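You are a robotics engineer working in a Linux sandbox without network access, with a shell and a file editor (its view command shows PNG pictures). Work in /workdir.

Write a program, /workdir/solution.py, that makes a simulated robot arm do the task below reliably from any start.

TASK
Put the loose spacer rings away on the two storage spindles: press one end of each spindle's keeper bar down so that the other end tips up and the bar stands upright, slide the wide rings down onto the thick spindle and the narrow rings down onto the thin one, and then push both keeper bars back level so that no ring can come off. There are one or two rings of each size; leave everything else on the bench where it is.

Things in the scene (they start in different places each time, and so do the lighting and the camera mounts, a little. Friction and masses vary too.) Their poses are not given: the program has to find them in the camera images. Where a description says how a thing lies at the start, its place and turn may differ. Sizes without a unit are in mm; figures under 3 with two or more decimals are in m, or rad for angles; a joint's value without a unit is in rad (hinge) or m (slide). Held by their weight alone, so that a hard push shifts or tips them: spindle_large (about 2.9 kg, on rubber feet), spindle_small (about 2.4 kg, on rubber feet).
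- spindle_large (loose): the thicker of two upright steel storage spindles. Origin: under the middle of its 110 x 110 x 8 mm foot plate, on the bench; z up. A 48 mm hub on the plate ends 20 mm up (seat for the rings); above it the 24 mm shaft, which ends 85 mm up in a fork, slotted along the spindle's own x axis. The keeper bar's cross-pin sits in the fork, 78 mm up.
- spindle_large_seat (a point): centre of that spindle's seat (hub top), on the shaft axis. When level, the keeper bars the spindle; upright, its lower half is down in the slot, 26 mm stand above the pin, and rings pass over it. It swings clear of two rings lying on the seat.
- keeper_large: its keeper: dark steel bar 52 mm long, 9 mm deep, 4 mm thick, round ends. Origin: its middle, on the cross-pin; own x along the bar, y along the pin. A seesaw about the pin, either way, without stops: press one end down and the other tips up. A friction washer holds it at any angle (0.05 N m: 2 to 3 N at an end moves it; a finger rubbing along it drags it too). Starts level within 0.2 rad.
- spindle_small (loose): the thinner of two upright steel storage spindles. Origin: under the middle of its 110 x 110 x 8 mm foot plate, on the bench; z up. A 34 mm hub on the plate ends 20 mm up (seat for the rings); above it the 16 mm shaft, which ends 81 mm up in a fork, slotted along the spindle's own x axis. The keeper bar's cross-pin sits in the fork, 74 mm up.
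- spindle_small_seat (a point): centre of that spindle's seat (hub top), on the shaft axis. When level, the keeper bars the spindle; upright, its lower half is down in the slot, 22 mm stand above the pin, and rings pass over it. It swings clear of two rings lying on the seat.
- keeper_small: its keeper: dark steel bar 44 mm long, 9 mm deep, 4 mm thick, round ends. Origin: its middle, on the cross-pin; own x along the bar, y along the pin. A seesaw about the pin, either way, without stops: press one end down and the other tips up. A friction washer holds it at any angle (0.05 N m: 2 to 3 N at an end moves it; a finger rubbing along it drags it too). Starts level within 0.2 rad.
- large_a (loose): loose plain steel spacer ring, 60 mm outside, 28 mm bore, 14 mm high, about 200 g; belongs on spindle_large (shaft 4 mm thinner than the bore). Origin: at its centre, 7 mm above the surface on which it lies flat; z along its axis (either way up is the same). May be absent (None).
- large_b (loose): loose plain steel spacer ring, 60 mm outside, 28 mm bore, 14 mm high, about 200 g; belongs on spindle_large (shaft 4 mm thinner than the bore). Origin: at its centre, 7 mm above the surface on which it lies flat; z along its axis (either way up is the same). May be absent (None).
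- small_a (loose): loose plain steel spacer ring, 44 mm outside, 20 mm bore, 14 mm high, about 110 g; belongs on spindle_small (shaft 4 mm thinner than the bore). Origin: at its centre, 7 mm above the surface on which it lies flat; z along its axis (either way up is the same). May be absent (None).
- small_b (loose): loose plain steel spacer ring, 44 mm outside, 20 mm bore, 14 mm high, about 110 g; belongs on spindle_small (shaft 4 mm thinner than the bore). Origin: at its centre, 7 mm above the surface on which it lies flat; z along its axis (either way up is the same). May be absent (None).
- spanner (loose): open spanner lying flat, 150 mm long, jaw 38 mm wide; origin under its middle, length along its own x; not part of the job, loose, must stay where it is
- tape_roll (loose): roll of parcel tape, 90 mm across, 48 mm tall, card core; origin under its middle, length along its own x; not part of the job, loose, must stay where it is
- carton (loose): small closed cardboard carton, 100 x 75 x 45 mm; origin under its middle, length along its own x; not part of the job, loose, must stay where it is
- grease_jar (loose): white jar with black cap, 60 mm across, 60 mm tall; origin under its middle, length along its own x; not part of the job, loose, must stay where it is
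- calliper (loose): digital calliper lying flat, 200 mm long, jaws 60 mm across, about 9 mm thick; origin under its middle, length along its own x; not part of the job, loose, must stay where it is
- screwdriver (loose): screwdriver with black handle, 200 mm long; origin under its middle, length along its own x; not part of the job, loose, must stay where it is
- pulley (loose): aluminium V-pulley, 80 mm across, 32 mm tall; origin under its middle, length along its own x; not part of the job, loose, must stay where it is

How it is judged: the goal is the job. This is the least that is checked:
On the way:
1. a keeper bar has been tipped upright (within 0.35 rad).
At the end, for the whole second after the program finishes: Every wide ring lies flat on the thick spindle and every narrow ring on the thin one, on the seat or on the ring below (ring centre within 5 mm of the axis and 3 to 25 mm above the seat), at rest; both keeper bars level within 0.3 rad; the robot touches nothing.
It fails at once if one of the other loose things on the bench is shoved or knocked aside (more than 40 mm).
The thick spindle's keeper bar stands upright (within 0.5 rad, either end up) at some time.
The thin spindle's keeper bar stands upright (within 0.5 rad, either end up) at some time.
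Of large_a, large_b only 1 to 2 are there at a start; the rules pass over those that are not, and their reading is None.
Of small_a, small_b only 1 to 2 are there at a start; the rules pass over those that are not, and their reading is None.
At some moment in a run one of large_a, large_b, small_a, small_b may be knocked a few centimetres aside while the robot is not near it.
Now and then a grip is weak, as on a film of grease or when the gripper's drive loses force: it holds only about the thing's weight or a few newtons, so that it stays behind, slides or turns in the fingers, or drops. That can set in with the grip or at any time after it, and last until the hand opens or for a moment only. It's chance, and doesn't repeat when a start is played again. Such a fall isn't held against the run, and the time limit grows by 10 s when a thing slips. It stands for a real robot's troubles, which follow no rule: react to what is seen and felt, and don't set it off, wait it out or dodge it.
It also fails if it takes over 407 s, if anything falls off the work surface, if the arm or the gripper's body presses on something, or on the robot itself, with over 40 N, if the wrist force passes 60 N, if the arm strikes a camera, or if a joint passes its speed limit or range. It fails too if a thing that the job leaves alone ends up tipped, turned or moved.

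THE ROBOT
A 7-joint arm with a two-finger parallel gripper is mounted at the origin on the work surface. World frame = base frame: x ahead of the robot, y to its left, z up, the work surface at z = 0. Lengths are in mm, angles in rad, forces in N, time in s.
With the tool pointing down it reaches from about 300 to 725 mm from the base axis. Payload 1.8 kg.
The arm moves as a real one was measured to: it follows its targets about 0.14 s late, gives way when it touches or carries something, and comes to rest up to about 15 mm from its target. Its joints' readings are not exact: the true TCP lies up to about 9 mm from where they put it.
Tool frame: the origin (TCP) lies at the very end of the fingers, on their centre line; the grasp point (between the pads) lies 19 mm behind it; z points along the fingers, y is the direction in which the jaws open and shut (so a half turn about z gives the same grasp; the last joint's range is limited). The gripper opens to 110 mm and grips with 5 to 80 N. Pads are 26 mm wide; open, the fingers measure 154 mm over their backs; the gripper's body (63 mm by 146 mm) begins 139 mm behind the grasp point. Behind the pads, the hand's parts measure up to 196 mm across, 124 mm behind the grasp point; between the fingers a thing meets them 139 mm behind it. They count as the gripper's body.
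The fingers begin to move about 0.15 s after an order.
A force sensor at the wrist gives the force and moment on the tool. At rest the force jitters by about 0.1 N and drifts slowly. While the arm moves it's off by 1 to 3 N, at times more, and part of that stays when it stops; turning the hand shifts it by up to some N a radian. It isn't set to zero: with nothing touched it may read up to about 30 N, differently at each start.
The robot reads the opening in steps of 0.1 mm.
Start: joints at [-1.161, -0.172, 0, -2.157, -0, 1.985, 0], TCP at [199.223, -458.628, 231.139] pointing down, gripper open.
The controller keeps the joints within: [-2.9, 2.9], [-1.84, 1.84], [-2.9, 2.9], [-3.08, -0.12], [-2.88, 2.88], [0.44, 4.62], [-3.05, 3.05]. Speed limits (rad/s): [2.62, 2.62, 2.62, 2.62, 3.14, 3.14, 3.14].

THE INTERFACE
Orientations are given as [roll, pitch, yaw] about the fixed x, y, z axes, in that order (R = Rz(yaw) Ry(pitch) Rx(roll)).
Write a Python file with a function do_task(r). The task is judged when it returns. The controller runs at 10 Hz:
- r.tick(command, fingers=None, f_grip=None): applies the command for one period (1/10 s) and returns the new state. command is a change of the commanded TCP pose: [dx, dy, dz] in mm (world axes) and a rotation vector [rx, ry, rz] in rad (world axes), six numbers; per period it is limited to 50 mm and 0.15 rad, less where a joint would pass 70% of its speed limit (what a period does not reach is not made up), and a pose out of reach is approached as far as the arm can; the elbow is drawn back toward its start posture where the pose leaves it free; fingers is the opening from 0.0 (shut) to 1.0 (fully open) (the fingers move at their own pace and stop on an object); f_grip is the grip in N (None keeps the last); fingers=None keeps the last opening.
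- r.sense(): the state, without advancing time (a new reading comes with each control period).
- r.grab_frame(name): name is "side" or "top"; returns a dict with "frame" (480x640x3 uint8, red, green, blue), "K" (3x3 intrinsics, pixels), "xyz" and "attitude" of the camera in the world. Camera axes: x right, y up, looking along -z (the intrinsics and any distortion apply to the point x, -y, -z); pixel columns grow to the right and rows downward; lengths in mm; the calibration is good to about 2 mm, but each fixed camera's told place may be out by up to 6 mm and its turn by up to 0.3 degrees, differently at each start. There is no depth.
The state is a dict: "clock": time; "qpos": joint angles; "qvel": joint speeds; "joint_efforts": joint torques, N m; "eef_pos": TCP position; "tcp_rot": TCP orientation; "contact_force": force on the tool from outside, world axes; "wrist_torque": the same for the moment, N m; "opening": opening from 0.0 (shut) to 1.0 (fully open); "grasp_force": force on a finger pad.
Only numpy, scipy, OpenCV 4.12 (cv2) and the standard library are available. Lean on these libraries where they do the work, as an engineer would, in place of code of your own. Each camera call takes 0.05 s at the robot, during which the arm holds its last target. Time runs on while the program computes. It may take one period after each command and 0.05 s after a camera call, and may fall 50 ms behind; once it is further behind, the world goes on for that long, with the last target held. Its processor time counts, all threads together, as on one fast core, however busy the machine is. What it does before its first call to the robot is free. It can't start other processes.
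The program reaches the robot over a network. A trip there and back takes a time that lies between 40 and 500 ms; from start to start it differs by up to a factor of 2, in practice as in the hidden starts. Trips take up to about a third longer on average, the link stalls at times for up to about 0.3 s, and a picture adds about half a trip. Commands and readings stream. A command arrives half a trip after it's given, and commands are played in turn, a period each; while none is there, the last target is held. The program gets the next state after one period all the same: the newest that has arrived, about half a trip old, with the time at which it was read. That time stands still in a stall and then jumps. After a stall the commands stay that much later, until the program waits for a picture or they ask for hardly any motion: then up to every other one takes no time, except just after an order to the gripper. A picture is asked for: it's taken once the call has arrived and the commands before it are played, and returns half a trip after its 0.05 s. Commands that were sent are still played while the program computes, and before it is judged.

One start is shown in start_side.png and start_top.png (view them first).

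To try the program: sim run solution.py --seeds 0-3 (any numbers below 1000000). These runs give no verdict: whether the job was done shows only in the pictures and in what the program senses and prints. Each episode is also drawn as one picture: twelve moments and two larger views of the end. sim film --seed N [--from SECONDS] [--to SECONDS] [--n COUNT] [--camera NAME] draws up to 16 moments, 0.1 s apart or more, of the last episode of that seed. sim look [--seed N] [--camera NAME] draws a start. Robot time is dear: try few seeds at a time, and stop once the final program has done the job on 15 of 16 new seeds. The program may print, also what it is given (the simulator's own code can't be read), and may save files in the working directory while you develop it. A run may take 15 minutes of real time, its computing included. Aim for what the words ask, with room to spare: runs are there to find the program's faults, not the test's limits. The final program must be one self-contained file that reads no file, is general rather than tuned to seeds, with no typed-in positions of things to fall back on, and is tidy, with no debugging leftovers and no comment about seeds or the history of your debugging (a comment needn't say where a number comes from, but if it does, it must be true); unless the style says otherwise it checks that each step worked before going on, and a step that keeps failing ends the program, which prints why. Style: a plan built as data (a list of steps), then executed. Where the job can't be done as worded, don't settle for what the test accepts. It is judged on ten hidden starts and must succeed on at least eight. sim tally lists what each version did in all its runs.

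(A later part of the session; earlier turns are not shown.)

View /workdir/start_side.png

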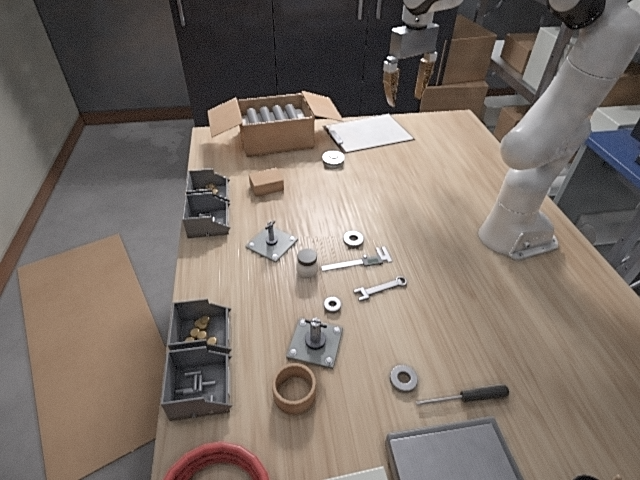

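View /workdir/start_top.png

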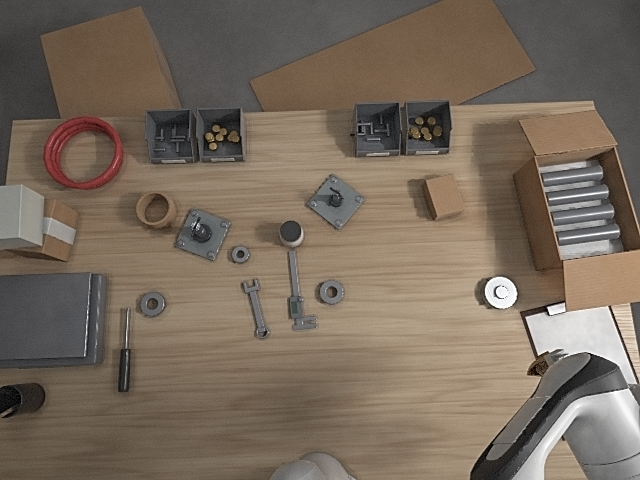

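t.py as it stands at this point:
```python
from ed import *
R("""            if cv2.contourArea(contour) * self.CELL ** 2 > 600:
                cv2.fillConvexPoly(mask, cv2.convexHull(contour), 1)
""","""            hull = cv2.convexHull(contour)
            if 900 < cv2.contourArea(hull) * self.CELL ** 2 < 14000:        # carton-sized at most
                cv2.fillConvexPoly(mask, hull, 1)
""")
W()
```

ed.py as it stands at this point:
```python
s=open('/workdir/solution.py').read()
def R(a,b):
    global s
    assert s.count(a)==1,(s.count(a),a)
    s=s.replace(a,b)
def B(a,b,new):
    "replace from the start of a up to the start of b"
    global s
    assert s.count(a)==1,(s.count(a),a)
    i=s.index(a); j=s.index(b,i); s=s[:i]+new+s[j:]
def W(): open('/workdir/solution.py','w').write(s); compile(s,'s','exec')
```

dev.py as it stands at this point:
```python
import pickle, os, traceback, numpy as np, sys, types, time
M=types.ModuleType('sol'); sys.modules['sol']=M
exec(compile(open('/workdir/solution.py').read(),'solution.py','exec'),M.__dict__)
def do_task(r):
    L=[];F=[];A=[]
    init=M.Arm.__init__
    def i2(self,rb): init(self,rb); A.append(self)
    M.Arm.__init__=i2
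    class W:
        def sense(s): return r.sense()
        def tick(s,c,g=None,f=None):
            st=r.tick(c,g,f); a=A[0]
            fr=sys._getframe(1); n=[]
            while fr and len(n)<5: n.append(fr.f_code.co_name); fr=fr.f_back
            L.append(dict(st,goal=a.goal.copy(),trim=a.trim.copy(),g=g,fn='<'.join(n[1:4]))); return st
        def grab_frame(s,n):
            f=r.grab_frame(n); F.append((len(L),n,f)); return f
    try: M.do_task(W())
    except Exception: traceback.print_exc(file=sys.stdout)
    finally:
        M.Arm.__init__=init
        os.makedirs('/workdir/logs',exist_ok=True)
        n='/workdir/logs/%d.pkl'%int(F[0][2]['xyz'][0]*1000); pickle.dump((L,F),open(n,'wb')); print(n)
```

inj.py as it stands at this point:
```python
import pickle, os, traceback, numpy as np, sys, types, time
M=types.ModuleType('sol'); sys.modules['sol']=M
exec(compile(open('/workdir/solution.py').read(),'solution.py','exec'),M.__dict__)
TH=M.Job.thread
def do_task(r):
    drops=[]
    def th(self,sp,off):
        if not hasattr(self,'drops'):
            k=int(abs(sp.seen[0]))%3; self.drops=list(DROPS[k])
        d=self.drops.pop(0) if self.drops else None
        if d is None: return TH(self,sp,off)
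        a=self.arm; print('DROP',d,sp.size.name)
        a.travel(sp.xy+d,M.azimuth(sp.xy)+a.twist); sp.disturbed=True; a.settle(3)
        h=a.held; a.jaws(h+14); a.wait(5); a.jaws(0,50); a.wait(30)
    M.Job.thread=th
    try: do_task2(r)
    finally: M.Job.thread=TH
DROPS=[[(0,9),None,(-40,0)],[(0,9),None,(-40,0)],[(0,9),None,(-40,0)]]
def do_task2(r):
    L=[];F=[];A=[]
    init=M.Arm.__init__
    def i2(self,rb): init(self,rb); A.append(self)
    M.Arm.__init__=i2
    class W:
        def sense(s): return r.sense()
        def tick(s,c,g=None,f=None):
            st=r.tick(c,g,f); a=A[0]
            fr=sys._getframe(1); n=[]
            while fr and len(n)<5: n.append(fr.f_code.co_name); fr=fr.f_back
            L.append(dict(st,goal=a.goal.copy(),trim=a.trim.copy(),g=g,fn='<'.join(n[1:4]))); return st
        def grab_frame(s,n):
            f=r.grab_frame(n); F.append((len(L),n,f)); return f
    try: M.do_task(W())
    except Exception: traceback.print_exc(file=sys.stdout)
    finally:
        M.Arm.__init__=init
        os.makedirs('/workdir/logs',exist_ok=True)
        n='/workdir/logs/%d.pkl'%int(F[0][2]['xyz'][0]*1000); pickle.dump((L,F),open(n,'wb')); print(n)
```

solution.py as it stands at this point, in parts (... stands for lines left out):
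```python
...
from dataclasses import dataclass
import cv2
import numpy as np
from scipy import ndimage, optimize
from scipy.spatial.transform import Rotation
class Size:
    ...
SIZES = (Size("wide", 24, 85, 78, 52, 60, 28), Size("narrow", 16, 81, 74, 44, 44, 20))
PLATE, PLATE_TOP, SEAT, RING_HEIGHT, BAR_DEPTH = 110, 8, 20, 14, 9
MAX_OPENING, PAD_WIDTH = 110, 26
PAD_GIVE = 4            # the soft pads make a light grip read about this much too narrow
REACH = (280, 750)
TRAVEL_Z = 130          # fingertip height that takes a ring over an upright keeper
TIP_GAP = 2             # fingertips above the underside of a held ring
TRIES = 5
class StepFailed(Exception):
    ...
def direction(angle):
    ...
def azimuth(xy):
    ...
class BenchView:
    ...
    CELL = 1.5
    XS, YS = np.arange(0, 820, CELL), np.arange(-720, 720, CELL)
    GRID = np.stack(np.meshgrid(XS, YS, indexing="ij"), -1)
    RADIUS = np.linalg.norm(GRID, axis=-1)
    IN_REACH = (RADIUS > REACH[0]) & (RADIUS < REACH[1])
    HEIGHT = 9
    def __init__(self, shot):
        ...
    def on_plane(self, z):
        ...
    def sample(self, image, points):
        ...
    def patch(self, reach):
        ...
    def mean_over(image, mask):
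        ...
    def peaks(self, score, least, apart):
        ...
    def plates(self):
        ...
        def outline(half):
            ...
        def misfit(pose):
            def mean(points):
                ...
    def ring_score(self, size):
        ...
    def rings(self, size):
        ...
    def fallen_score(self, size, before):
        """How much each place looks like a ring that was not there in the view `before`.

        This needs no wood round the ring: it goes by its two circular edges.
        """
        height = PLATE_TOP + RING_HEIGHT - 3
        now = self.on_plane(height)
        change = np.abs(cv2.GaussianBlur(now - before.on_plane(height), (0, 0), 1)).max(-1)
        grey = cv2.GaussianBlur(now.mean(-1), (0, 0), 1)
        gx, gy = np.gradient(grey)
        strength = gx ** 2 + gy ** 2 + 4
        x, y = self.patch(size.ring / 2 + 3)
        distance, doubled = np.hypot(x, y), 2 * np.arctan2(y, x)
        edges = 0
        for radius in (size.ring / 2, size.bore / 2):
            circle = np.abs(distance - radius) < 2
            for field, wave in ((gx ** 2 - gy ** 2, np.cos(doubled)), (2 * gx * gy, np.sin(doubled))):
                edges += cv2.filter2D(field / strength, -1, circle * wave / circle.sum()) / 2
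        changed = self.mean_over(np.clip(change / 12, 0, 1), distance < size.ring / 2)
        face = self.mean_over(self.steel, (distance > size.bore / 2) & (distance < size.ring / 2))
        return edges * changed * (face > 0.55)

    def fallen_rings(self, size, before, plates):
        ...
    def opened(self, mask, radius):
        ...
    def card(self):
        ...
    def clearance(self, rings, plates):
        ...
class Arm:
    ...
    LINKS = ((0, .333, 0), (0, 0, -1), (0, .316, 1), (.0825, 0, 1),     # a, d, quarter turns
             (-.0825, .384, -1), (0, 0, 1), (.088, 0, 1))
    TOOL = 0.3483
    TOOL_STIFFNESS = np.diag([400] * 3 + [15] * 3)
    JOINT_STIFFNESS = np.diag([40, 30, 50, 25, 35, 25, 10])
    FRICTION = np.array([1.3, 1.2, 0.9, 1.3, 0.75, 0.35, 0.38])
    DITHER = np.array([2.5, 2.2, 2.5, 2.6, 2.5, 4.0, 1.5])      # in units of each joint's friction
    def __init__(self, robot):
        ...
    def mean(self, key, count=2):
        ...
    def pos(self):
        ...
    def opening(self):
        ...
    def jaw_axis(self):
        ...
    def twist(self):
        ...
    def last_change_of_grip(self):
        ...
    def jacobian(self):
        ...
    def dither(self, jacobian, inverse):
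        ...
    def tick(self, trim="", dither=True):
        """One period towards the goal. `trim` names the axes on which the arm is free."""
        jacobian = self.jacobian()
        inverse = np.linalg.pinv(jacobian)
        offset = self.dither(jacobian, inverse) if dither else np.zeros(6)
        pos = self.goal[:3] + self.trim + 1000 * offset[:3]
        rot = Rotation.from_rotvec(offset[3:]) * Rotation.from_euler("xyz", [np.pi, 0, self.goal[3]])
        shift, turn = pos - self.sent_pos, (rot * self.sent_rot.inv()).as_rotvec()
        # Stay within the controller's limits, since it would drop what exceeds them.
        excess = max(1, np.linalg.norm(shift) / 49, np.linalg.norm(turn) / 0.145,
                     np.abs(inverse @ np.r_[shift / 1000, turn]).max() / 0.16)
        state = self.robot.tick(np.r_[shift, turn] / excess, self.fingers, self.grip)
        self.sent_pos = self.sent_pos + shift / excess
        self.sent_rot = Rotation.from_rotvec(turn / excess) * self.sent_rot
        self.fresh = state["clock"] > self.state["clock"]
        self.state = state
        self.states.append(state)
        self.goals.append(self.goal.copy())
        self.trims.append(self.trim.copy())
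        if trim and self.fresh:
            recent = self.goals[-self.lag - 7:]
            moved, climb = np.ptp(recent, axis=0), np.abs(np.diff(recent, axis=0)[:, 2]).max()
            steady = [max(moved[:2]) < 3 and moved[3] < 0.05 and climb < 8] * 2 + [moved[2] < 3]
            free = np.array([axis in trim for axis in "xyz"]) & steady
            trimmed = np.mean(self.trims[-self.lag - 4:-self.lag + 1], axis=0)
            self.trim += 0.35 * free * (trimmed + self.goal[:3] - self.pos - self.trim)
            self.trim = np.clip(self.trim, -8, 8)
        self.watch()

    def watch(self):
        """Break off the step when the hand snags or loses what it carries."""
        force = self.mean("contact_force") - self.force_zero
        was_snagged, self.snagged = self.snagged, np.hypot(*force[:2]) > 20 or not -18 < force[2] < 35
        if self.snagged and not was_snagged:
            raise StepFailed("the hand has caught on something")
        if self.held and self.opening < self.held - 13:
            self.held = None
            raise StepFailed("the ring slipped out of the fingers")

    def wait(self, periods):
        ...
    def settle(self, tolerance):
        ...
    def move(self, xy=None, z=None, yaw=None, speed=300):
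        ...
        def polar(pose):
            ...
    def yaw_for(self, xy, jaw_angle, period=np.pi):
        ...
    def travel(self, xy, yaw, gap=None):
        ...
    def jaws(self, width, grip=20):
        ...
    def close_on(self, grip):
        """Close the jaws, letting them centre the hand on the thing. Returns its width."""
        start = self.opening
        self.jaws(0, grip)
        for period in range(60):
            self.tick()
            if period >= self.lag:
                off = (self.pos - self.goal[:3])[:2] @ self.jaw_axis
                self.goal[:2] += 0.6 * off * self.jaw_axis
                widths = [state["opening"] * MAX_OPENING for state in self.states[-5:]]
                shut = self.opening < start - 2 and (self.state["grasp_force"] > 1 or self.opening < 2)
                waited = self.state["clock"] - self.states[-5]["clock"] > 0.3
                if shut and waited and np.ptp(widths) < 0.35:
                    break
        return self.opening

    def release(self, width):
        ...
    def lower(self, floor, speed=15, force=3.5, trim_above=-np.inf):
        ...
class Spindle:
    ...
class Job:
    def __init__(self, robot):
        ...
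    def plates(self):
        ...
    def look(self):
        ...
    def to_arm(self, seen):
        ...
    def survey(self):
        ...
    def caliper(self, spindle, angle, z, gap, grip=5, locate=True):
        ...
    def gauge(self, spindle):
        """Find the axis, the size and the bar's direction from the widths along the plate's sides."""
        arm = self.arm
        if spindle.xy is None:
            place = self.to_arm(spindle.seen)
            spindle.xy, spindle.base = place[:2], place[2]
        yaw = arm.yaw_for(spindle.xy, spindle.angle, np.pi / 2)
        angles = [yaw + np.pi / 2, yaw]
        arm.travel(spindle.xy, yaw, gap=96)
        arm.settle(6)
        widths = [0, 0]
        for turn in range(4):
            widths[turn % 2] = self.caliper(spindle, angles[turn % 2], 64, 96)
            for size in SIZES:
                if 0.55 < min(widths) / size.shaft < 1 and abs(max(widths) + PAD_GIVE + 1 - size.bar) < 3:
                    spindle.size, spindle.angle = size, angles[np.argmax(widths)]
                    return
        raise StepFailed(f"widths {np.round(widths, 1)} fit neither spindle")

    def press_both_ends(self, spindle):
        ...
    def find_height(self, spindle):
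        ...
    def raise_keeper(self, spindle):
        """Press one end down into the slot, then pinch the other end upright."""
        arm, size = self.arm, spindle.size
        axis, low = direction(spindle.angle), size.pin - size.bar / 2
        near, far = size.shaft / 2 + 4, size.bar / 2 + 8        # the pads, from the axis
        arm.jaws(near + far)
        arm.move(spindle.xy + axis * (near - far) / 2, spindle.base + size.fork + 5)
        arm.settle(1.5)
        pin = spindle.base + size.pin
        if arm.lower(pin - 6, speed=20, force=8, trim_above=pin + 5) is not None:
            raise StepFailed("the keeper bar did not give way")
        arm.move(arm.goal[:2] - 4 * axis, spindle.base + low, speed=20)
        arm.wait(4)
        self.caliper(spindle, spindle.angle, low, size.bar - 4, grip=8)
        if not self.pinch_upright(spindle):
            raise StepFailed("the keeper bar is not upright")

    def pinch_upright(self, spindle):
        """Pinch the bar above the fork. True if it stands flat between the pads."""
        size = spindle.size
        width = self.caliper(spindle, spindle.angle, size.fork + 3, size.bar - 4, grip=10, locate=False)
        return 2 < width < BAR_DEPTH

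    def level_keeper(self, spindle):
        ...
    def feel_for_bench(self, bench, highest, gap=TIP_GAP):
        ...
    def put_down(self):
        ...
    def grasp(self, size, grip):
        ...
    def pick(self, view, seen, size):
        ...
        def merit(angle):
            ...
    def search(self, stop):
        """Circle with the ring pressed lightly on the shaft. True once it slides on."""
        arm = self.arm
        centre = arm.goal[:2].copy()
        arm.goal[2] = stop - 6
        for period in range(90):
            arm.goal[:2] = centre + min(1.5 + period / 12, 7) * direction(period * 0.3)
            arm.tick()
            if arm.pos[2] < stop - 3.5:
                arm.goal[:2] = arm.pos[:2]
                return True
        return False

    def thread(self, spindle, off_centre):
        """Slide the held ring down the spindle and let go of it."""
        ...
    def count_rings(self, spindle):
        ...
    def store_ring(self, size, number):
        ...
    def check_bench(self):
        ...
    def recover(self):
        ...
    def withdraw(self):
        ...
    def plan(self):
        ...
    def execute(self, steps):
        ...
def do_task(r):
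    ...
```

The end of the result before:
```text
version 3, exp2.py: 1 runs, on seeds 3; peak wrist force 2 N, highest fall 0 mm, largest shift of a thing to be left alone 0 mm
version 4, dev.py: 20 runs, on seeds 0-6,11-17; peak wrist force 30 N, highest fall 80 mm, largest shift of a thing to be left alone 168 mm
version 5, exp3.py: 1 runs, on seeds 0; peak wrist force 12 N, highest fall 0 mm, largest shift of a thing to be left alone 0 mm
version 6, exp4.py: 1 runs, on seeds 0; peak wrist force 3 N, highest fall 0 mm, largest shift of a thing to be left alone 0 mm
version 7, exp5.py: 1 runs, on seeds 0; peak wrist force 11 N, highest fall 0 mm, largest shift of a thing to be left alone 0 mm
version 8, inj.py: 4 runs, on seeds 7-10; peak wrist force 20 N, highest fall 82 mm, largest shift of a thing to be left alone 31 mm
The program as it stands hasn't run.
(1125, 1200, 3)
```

```bash
cd /workdir && python3 - <<'E'
s=open('dev.py').read()
s=s.replace("def do_task(r):","""TH=M.Job.thread
def do_task(r):
    errs=[(4.5,1),(0,-11),None,(-3,4)]
    def th(self,sp,off):
        e=errs.pop(0) if errs else None
        if e is None: return TH(self,sp,off)
        print('AIM ERROR',e,sp.size.name,self.arm.state['clock']); xy=sp.xy.copy(); sp.xy=xy+e
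        try: TH(self,sp,off)
        finally: sp.xy=xy
    SE=M.Job.search
    def se(self,stop):
        t=self.arm.state['clock']; ok=SE(self,stop); print('search',round(t,1),round(stop,1),ok,round(self.arm.state['clock']-t,1)); return ok
    M.Job.thread=th; M.Job.search=se
    try: do_task2(r)
    finally: M.Job.thread=TH; M.Job.search=SE
def do_task2(r):""")
open('aim.py','w').write(s)
E
sim run aim.py --seeds 15-16
```

```text
seed 15: ran (381.81 s, 4.2 s of it while the program computed)
  peaks (forces smoothed over 0.04 s; joint_speed as a share of its limit): {'wrist_N': 15.9, 'joint_speed': 0.44}
  printed:
      0.0 s  survey the bench: done
     14.9 s  gauge spindle 1: done
     20.9 s  find the height of spindle 1: done
     35.0 s  raise keeper 1: done
     49.8 s  gauge spindle 2: done
     58.9 s  find the height of spindle 2: done
     73.5 s  raise keeper 2: done
    AIM ERROR (4.5, 1) wide 95.4583
    search 103.6 92.1 False 9.0
    112.6 s  store wide ring 1: the ring did not go down the spindle
    AIM ERROR (0, -11) wide 164.3667
    search 172.1 92.4 False 9.0
    181.1 s  store wide ring 1: the ring did not go down the spindle
    246.2 s  store wide ring 1: done
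    AIM ERROR (-3, 4) wide 275.45
    288.5 s  store wide ring 2: done
    330.8 s  store narrow ring 1: done
    335.4 s  check the bench: done
    355.3 s  level keeper 1: done
    375.6 s  level keeper 2: done
    380.2 s  withdraw: done
    /workdir/logs/298302.pkl
seed 16: ran (279.87 s, 3.42 s of it while the program computed)
  peaks (forces smoothed over 0.04 s; joint_speed as a share of its limit): {'wrist_N': 14.66, 'joint_speed': 0.36}
  printed:
      0.0 s  survey the bench: done
     13.3 s  gauge spindle 1: done
     20.3 s  find the height of spindle 1: done
     32.8 s  raise keeper 1: done
     45.9 s  gauge spindle 2: done
     53.6 s  find the height of spindle 2: done
     67.0 s  raise keeper 2: done
    AIM ERROR (4.5, 1) wide 88.25
    search 96.1 91.7 True 8.6
    109.7 s  store wide ring 1: done
    AIM ERROR (0, -11) narrow 130.5667
    137.4 s  store narrow ring 1: the ring did not go down the spindle
    184.3 s  store narrow ring 1: the ring slipped out of the fingers
    AIM ERROR (-3, 4) narrow 205.1833
    217.2 s  store narrow ring 1: the ring came to rest at an unexpected height
    230.2 s  store narrow ring 1: done
    234.0 s  check the bench: done
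    253.9 s  level keeper 1: done
    273.5 s  level keeper 2: done
    278.2 s  withdraw: done
    /workdir/logs/301794.pkl
seed 15 drawn, picture: /workdir/pics/film_43_15.png
seed 16 drawn, picture: /workdir/pics/film_43_16.png
2 run
```

```bash
cd /workdir && cat > t.py <<'E'
import pickle,numpy as np
np.set_printoptions(precision=1,suppress=True,linewidth=150)
for n,t0,t1 in (('298302',101,113),('301794',94,106)):
    L,F=pickle.load(open(f'logs/{n}.pkl','rb'))
    S=[(i,l) for i,l in enumerate(L) if t0<l['clock']<t1]
    c=S[0][1]['goal'][:2]; f0=(S[0][1]['contact_force']+S[1][1]['contact_force'])/2
    for i,l in S[::4]:
        p=(l['eef_pos']+L[i-1]['eef_pos'])/2; f=(l['contact_force']+L[i-1]['contact_force'])/2-f0
        print(round(l['clock'],1),l['goal'][:2]-c,round(l['goal'][2],1),p[:2]-c,round(p[2],1),f,round(l['opening']*110,1),l['fn'][:20])
    print()
E
python3 t.py
```

```text
101.1 [0. 0.] 117.4 [0.7 0.8] 128.5 [-0.2  0.  -0.3] 55.7 lower<thread<th
101.5 [0. 0.] 110.2 [-2.2  1.2] 122.9 [ 0.  -0.4 -0.7] 55.7 lower<thread<th
101.9 [0. 0.] 103.0 [-2.5  1.7] 115.8 [-0.1 -0.3  0.2] 55.7 lower<thread<th
102.3 [0. 0.] 95.8 [-1.9  1.5] 108.8 [-0.  -0.1 -0.6] 55.7 lower<thread<th
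102.7 [0. 0.] 88.6 [-1.2  0.9] 101.6 [-0.  -0.5 -0.1] 55.7 lower<thread<th
103.1 [0. 0.] 81.4 [-0.6  0.8] 94.4 [ 0.1 -0.  -0.2] 55.7 lower<thread<th
103.5 [0. 0.] 74.2 [1.1 0.4] 92.1 [-0.3 -0.2  4.2] 55.7 lower<thread<th
103.9 [1.4 0.9] 86.1 [ 2.4 -0.1] 92.0 [-0.8  0.5  7.7] 55.7 search<se<thread
104.3 [-0.5  1.9] 86.1 [ 3.7 -0.4] 92.5 [ 0.2 -0.5  2.5] 55.7 search<se<thread
104.7 [-2.3  0.3] 86.1 [ 3.9 -0.3] 92.4 [-1.3 -0.5  2.8] 55.7 search<se<thread
105.1 [-1.3 -2.3] 86.1 [3.1 0.2] 92.4 [-0.6 -0.4  2.9] 55.7 search<se<thread
105.5 [ 1.9 -2.3] 86.1 [ 2.1 -1. ] 92.4 [-0.9  0.3  3.1] 55.7 search<se<thread
105.8 [3.2 1. ] 86.1 [ 2.6 -2.5] 92.4 [-0.3 -0.7  2.9] 55.7 search<se<thread
106.3 [0.2 3.7] 86.1 [ 4.6 -2.2] 92.5 [-0.6 -0.9  3.1] 55.7 search<se<thread
106.6 [-3.6  1.6] 86.1 [ 4.2 -1.3] 92.4 [-0.9 -1.1  3.4] 55.7 search<se<thread
107.0 [-3.1 -3. ] 86.1 [3.2 0.3] 92.3 [-0.4 -0.7  3.5] 55.7 search<se<thread
107.5 [ 1.8 -4.3] 86.1 [ 1.4 -0.4] 92.3 [-1.   0.   3.7] 55.7 search<se<thread
107.9 [5.  0.2] 86.1 [ 1.6 -2.7] 92.4 [-0.4  0.2  2.9] 55.7 search<se<thread
108.3 [1.8 5. ] 86.1 [ 4.2 -3.3] 92.5 [-0.8 -0.4  2.8] 55.7 search<se<thread
108.6 [-4.3  3.7] 86.1 [ 4.7 -1.7] 92.4 [-1.6 -1.2  3.9] 55.7 search<se<thread
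109.0 [-5.3 -2.8] 86.1 [3.4 0.5] 92.3 [-0.3 -0.6  3.5] 55.7 search<se<thread
109.5 [ 0.8 -6.3] 86.1 [1.1 0.2] 92.3 [-0.4 -0.   3.4] 55.7 search<se<thread
109.9 [ 6.5 -1.6] 86.1 [ 0.4 -3. ] 92.3 [0.1 0.3 2.3] 55.7 search<se<thread
110.3 [4.1 5.7] 86.1 [ 3.5 -4.8] 92.5 [-1.4 -0.   2.9] 55.7 search<se<thread
110.7 [-3.8  5.9] 86.1 [ 4.9 -2.3] 92.4 [-1.4 -1.6  3.8] 55.7 search<se<thread
111.1 [-6.8 -1.5] 86.1 [4.1 0.4] 92.3 [-0.3 -0.9  3. ] 55.7 search<se<thread
111.4 [-1.1 -6.9] 86.1 [2.1 0.9] 92.3 [ 0.5 -0.4  3.2] 55.7 search<se<thread
111.9 [ 6.  -3.6] 86.1 [-0.4 -2.8] 92.2 [0.  0.1 3.3] 55.7 search<se<thread
112.3 [5.5 4.3] 86.1 [ 2.3 -5.9] 92.5 [ 0.1 -0.1  2.6] 55.7 search<se<thread
112.7 [ 4.1 -4.9] 94.3 [ 4.5 -4. ] 92.4 [-1.5 -0.7  3.6] 55.7 move<recover<execute

94.0 [0. 0.] 112.0 [-2.2 -1.3] 122.5 [-0.  -0.1 -0. ] 55.9 lower<thread<th
94.5 [0. 0.] 104.8 [-2.3 -1.3] 115.6 [0.6 0.3 0.1] 55.9 lower<thread<th
94.8 [0. 0.] 97.6 [-1.4 -0.9] 109.2 [-0.   0.3  0.3] 55.9 lower<thread<th
95.2 [0. 0.] 90.4 [-1.  -0.4] 101.6 [-0.4 -0.1 -0.4] 55.9 lower<thread<th
95.7 [0. 0.] 83.2 [-0.4 -0.2] 94.3 [0.3 0.5 0.3] 55.9 lower<thread<th
96.0 [0. 0.] 76.0 [1.  0.4] 91.8 [-0.2 -0.1  4.7] 55.9 lower<thread<th
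96.4 [1.4 0.9] 85.7 [2.8 1.1] 91.8 [-1.  -0.2  8.4] 55.9 search<se<thread
96.8 [-0.5  1.9] 85.7 [4.4 1.5] 92.2 [ 0.2 -0.4  3.9] 55.9 search<se<thread
97.2 [-2.3  0.3] 85.7 [4.3 1.6] 92.1 [-0.5 -1.   3.7] 55.9 search<se<thread
97.6 [-1.3 -2.3] 85.7 [3.5 2. ] 92.0 [ 0.1 -0.3  4.7] 55.9 search<se<thread
98.0 [ 1.9 -2.3] 85.7 [ 0.9 -1.2] 92.0 [-0.1  0.2  3.2] 55.9 search<se<thread
98.5 [3.2 1. ] 85.7 [ 2.4 -1.6] 92.1 [-0.5  0.1  2.6] 55.9 search<se<thread
98.8 [0.2 3.7] 85.7 [ 4.8 -0.3] 92.2 [ 0.1 -0.6  2.6] 55.9 search<se<thread
99.2 [-3.6  1.6] 85.7 [5.  1.4] 92.1 [-0.7 -1.2  3.4] 55.9 search<se<thread
99.6 [-3.1 -3. ] 85.7 [3.1 2.5] 92.0 [-0.1 -0.9  4.1] 55.9 search<se<thread
100.0 [ 1.8 -4.3] 85.7 [1.3 1.2] 91.9 [-0.2  0.6  3. ] 55.9 search<se<thread
100.5 [5.  0.2] 85.7 [ 1.9 -1.7] 92.0 [-0.6  0.1  3.5] 55.9 search<se<thread
100.8 [1.8 5. ] 85.7 [ 4.9 -1.9] 92.2 [-0.2  0.1  2.1] 55.9 search<se<thread
101.2 [-4.3  3.7] 85.7 [5.7 0.7] 92.1 [-0.4 -0.8  4.2] 55.9 search<se<thread
101.7 [-5.3 -2.8] 85.7 [3.3 2.7] 92.0 [ 0.3 -1.4  4.2] 55.9 search<se<thread
102.0 [ 0.8 -6.3] 85.7 [0.6 2.3] 91.8 [-0.6  0.1  3.5] 55.9 search<se<thread
102.4 [ 6.5 -1.6] 85.7 [ 0.  -1.3] 91.6 [-0.2  0.8  3.5] 55.9 search<se<thread
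102.8 [4.1 5.7] 85.7 [ 4.  -2.7] 92.2 [0. 0. 2.] 55.9 search<se<thread
103.2 [-3.8  5.9] 85.7 [ 6.1 -0.2] 92.2 [-0.8 -0.8  2.6] 55.9 search<se<thread
103.6 [-6.8 -1.5] 85.7 [4.1 2.7] 92.0 [-0.2 -1.8  4.4] 55.9 search<se<thread
104.0 [-1.1 -6.9] 85.7 [0.4 3.5] 91.7 [-0.2 -0.3  3.9] 55.9 search<se<thread
104.4 [ 6.  -3.6] 85.7 [-0.9 -0.3] 91.6 [0.2 0.4 2.7] 55.9 search<se<thread
104.8 [-1.2 -2.9] 83.9 [-0.7 -2.5] 87.1 [-2.   0.8  0.7] 55.9 lower<thread<th
105.2 [-1.2 -2.9] 76.7 [-0.6 -1.7] 85.4 [-1.6 -0.9  0.3] 55.9 lower<thread<th
105.7 [-1.2 -2.9] 69.5 [-1.2 -1.9] 81.1 [ 0.  -0.1  0.6] 55.9 lower<thread<th
```

```bash
cd /workdir && cat > t.py <<'E'
from ed import *
B('''        """Circle with the ring pressed''','''            if arm.pos[2] < stop - 3.5:''','''        """Circle with the ring pressed lightly on the shaft. True once it slides on.

        Friction shrinks the circle by some millimetres and the press shifts it, so the goal
        circles wider than the ring and its centre is steered.
        """
        arm = self.arm
        aim = arm.goal[:2].copy()
        centre = aim.copy()
        arm.goal[2] = stop - 6
        for period in range(100):
            centre += 0.05 * (aim - arm.pos[:2])
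            arm.goal[:2] = centre + min(4.5 + period / 12, 10.5) * direction(period * 0.3)
            arm.tick()
''')
W()
E
python3 t.py; sed -i 's/errs=\[.*/errs=[(5,1),(-5,0),(0,-5.5),(1,5)]/' aim.py; sim run aim.py --seeds 18-19
```

```text
seed 18: ran (294.63 s, 3.01 s of it while the program computed)
  peaks (forces smoothed over 0.04 s; joint_speed as a share of its limit): {'wrist_N': 19.86, 'joint_speed': 0.35}
  printed:
      0.0 s  survey the bench: done
     15.3 s  gauge spindle 1: done
     23.4 s  find the height of spindle 1: done
     38.2 s  raise keeper 1: done
     52.4 s  gauge spindle 2: done
     61.8 s  find the height of spindle 2: done
     76.6 s  raise keeper 2: done
    AIM ERROR (5, 1) wide 106.6333
    search 116.0 91.8 True 4.3
    125.9 s  store wide ring 1: done
    AIM ERROR (-5, 0) wide 148.675
    160.5 s  store wide ring 2: done
    AIM ERROR (0, -5.5) narrow 183.7167
    search 193.7 88.3 True 1.8
    200.5 s  store narrow ring 1: done
    AIM ERROR (1, 5) narrow 223.75
    search 232.4 88.6 True 2.3
    239.2 s  store narrow ring 2: done
    244.2 s  check the bench: done
    265.4 s  level keeper 1: done
    287.7 s  level keeper 2: done
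    292.8 s  withdraw: done
    /workdir/logs/311538.pkl
seed 19: ran (239.3 s, 2.77 s of it while the program computed)
  peaks (forces smoothed over 0.04 s; joint_speed as a share of its limit): {'wrist_N': 15.69, 'joint_speed': 0.36}
  printed:
      0.0 s  survey the bench: done
     13.4 s  gauge spindle 1: done
     21.9 s  find the height of spindle 1: done
     35.7 s  raise keeper 1: done
     49.7 s  gauge spindle 2: done
     55.2 s  find the height of spindle 2: done
     69.2 s  raise keeper 2: done
    AIM ERROR (5, 1) wide 97.3333
    search 106.0 91.6 True 2.0
    113.0 s  store wide ring 1: done
    AIM ERROR (-5, 0) narrow 138.8917
    152.3 s  store narrow ring 1: done
    AIM ERROR (0, -5.5) narrow 174.1333
    search 181.9 87.4 True 1.3
    187.2 s  store narrow ring 2: done
    192.4 s  check the bench: done
    211.8 s  level keeper 1: done
    232.5 s  level keeper 2: done
    237.6 s  withdraw: done
    /workdir/logs/324457.pkl
seed 18 drawn, picture: /workdir/pics/film_45_18.png
seed 19 drawn, picture: /workdir/pics/film_45_19.png
2 run
```

```bash
cd /workdir && awk 'length>100{print FILENAME": "FNR": "length}' solution.py; grep -n -i -E "seed|debug|dbg|todo|open\(|pickle" solution.py; python3 - <<'E'
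import re,ast
s=open('solution.py').read()
t=ast.parse(s)
names={n.name for n in ast.walk(t) if isinstance(n,(ast.FunctionDef,ast.ClassDef))}|set(re.findall(r'\b[A-Z_]{3,}\b',s))|set(re.findall(r'self\.(\w+)',s))
print([n for n in names if len(re.findall(r'\b'+n+r'\b',s))<2])
E
```

```text
solution.py: 159: 102
solution.py: 293: 101
solution.py: 319: 102
solution.py: 395: 103
solution.py: 501: 102
solution.py: 514: 106
solution.py: 562: 104
['INTER_LINEAR', 'WARP_INVERSE_MAP', 'do_task', 'CHAIN_APPROX_SIMPLE', 'RETR_EXTERNAL']
```

```bash
cd /workdir && cat > t.py <<'E'
from ed import *
R("""            for field, wave in ((gx ** 2 - gy ** 2, np.cos(doubled)), (2 * gx * gy, np.sin(doubled))):
""","""            for field, wave in ((gx ** 2 - gy ** 2, np.cos(doubled)),
                                (2 * gx * gy, np.sin(doubled))):
""")
R("""        rot = Rotation.from_rotvec(offset[3:]) * Rotation.from_euler("xyz", [np.pi, 0, self.goal[3]])
""","""        down = Rotation.from_euler("xyz", [np.pi, 0, self.goal[3]])
        rot = Rotation.from_rotvec(offset[3:]) * down
""")
R("""        was_snagged, self.snagged = self.snagged, np.hypot(*force[:2]) > 20 or not -18 < force[2] < 35
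""","""        was_snagged = self.snagged
        self.snagged = np.hypot(*force[:2]) > 20 or not -18 < force[2] < 35
""")
R("""                shut = self.opening < start - 2 and (self.state["grasp_force"] > 1 or self.opening < 2)
""","""                met = self.state["grasp_force"] > 1 or self.opening < 2
                shut = met and self.opening < start - 2
""")
R('''"""Find the axis, the size and the bar's direction from the widths along the plate's sides."""''',
  '''"""Find axis, size and bar direction from the widths along the plate's sides."""''')
R("""                if 0.55 < min(widths) / size.shaft < 1 and abs(max(widths) + PAD_GIVE + 1 - size.bar) < 3:
""","""                bar_fits = abs(max(widths) + PAD_GIVE + 1 - size.bar) < 3
                if bar_fits and 0.55 < min(widths) / size.shaft < 1:
""")
R("""size.bar - 4, grip=10, locate=False)""","""size.bar - 4,
                             grip=10, locate=False)""")
W()
E
python3 t.py; cat > ends.py <<'E'
import cv2,sys,glob,numpy as np
rows=[]
for s in sys.argv[1:]:
    f=max(glob.glob(f'pics/film_*_{s}.png'),key=lambda n:int(n.split('_')[1])); im=cv2.imread(f)
    top=cv2.resize(im[675+100:675+350,90:510],None,fx=1.8,fy=1.8,interpolation=cv2.INTER_CUBIC)
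    side=cv2.resize(im[675+160:675+385,600+180:600+400],(440,450),interpolation=cv2.INTER_CUBIC)
    first=cv2.resize(im[80:192,90:200],(440,450),interpolation=cv2.INTER_CUBIC)
    r=np.hstack([top,side,first]); cv2.putText(r,s,(5,30),0,1,(0,255,255),2); rows.append(r)
cv2.imwrite('pics/ends.png',np.vstack(rows))
E
sim run solution.py --seeds 100-103 | grep -v -E "(spindle|keeper|ring) [12]: done|bench: done"; python3 ends.py 100 101 102 103; sim tally | tail -2
```

View /workdir/pics/ends.png

```text
seed 100: ran (229.12 s, 3.35 s of it while the program computed)
  peaks (forces smoothed over 0.04 s; joint_speed as a share of its limit): {'wrist_N': 17.59, 'joint_speed': 0.36}
  printed:
    227.3 s  withdraw: done
seed 101: ran (196.14 s, 3.22 s of it while the program computed)
  peaks (forces smoothed over 0.04 s; joint_speed as a share of its limit): {'wrist_N': 14.52, 'joint_speed': 0.35}
  printed:
    194.4 s  withdraw: done
seed 102: ran (266.1 s, 3.88 s of it while the program computed)
  peaks (forces smoothed over 0.04 s; joint_speed as a share of its limit): {'wrist_N': 19.02, 'joint_speed': 0.46}
  printed:
    264.3 s  withdraw: done
seed 103: ran (193.95 s, 2.3 s of it while the program computed)
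  peaks (forces smoothed over 0.04 s; joint_speed as a share of its limit): {'wrist_N': 19.32, 'joint_speed': 0.36}
  printed:
    192.2 s  withdraw: done
seed 100 drawn, picture: /workdir/pics/film_49_100.png
seed 101 drawn, picture: /workdir/pics/film_49_101.png
seed 102 drawn, picture: /workdir/pics/film_49_102.png
seed 103 drawn, picture: /workdir/pics/film_49_103.png
4 run
version 10, aim.py: 2 runs, on seeds 18-19; peak wrist force 20 N, highest fall 0 mm, largest shift of a thing to be left alone 0 mm
version 11, solution.py as it stands: 4 runs, on seeds 100-103; peak wrist force 19 N, highest fall 0 mm, largest shift of a thing to be left alone 0 mm
```

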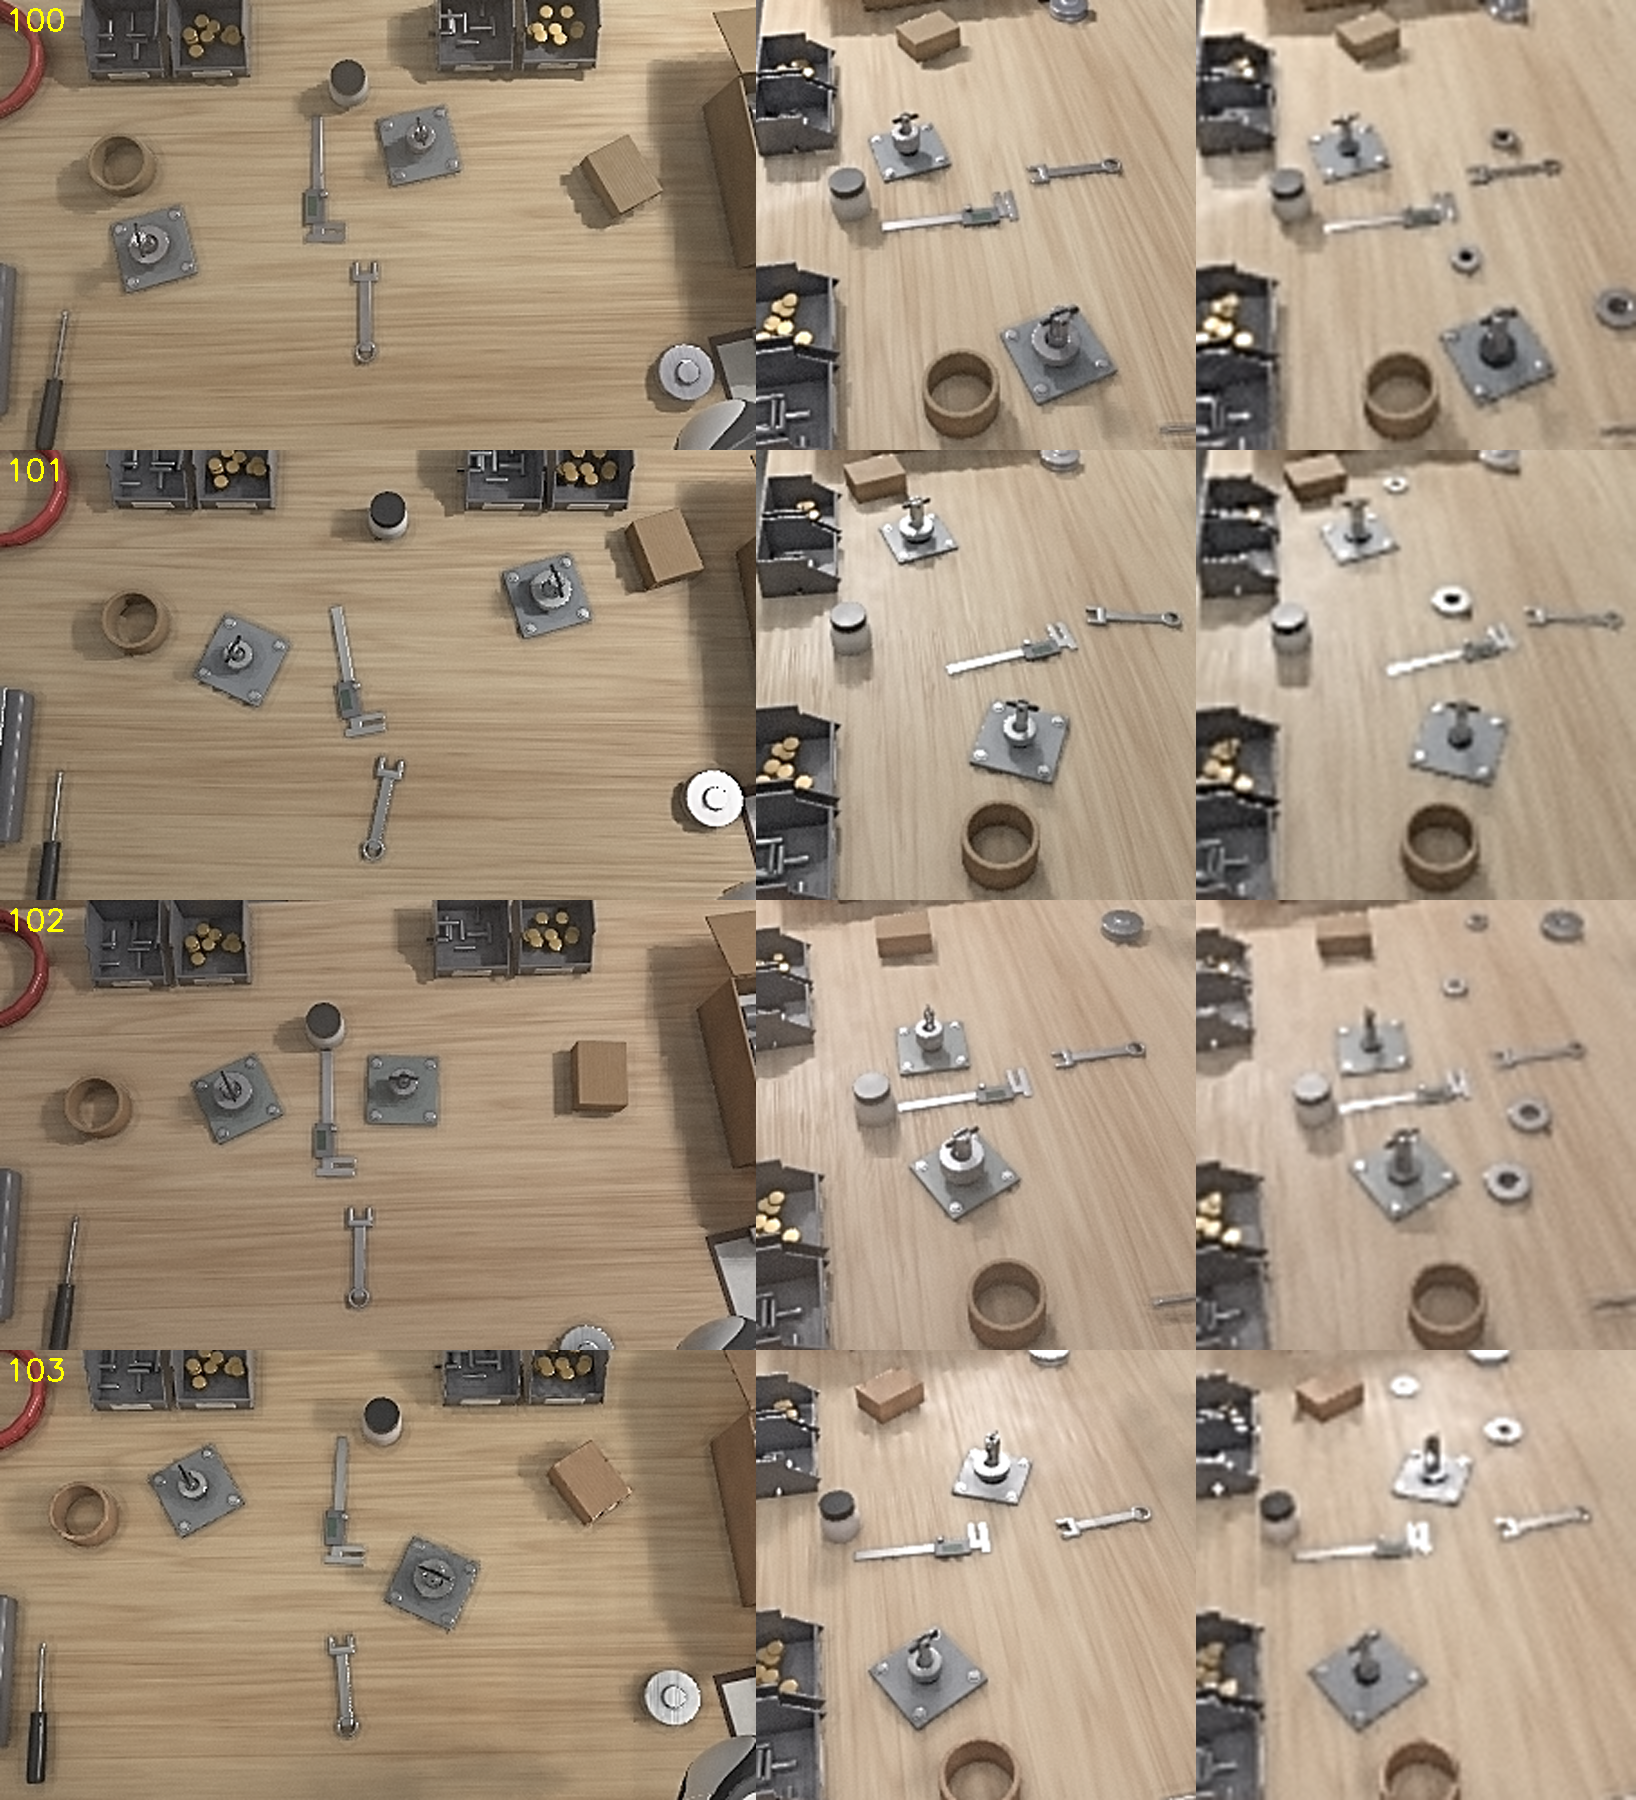

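```bash
cd /workdir && sim run solution.py --seeds 104-107 | grep -v -E "(spindle|keeper|ring) [12]: done|bench: done"; python3 ends.py 104 105 106 107; sim tally | tail -1
```

View /workdir/pics/ends.png

```text
seed 104: ran (245.73 s, 3.89 s of it while the program computed)
  peaks (forces smoothed over 0.04 s; joint_speed as a share of its limit): {'wrist_N': 13.65, 'joint_speed': 0.36}
  printed:
     90.9 s  store wide ring 1: the ring slipped out of the fingers
    244.0 s  withdraw: done
seed 105: ran (206.91 s, 2.69 s of it while the program computed)
  peaks (forces smoothed over 0.04 s; joint_speed as a share of its limit): {'wrist_N': 17.37, 'joint_speed': 0.36}
  printed:
    205.0 s  withdraw: done
seed 106: ran (230.56 s, 2.92 s of it while the program computed)
  peaks (forces smoothed over 0.04 s; joint_speed as a share of its limit): {'wrist_N': 16.8, 'joint_speed': 0.36}
  printed:
    228.8 s  withdraw: done
seed 107: ran (200.17 s, 2.34 s of it while the program computed)
  peaks (forces smoothed over 0.04 s; joint_speed as a share of its limit): {'wrist_N': 13.69, 'joint_speed': 0.36}
  printed:
    198.4 s  withdraw: done
seed 104 drawn, picture: /workdir/pics/film_53_104.png
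seed 105 drawn, picture: /workdir/pics/film_53_105.png
seed 106 drawn, picture: /workdir/pics/film_53_106.png
seed 107 drawn, picture: /workdir/pics/film_53_107.png
4 run
version 11, solution.py as it stands: 8 runs, on seeds 100-107; peak wrist force 19 N, highest fall 0 mm, largest shift of a thing to be left alone 0 mm
```

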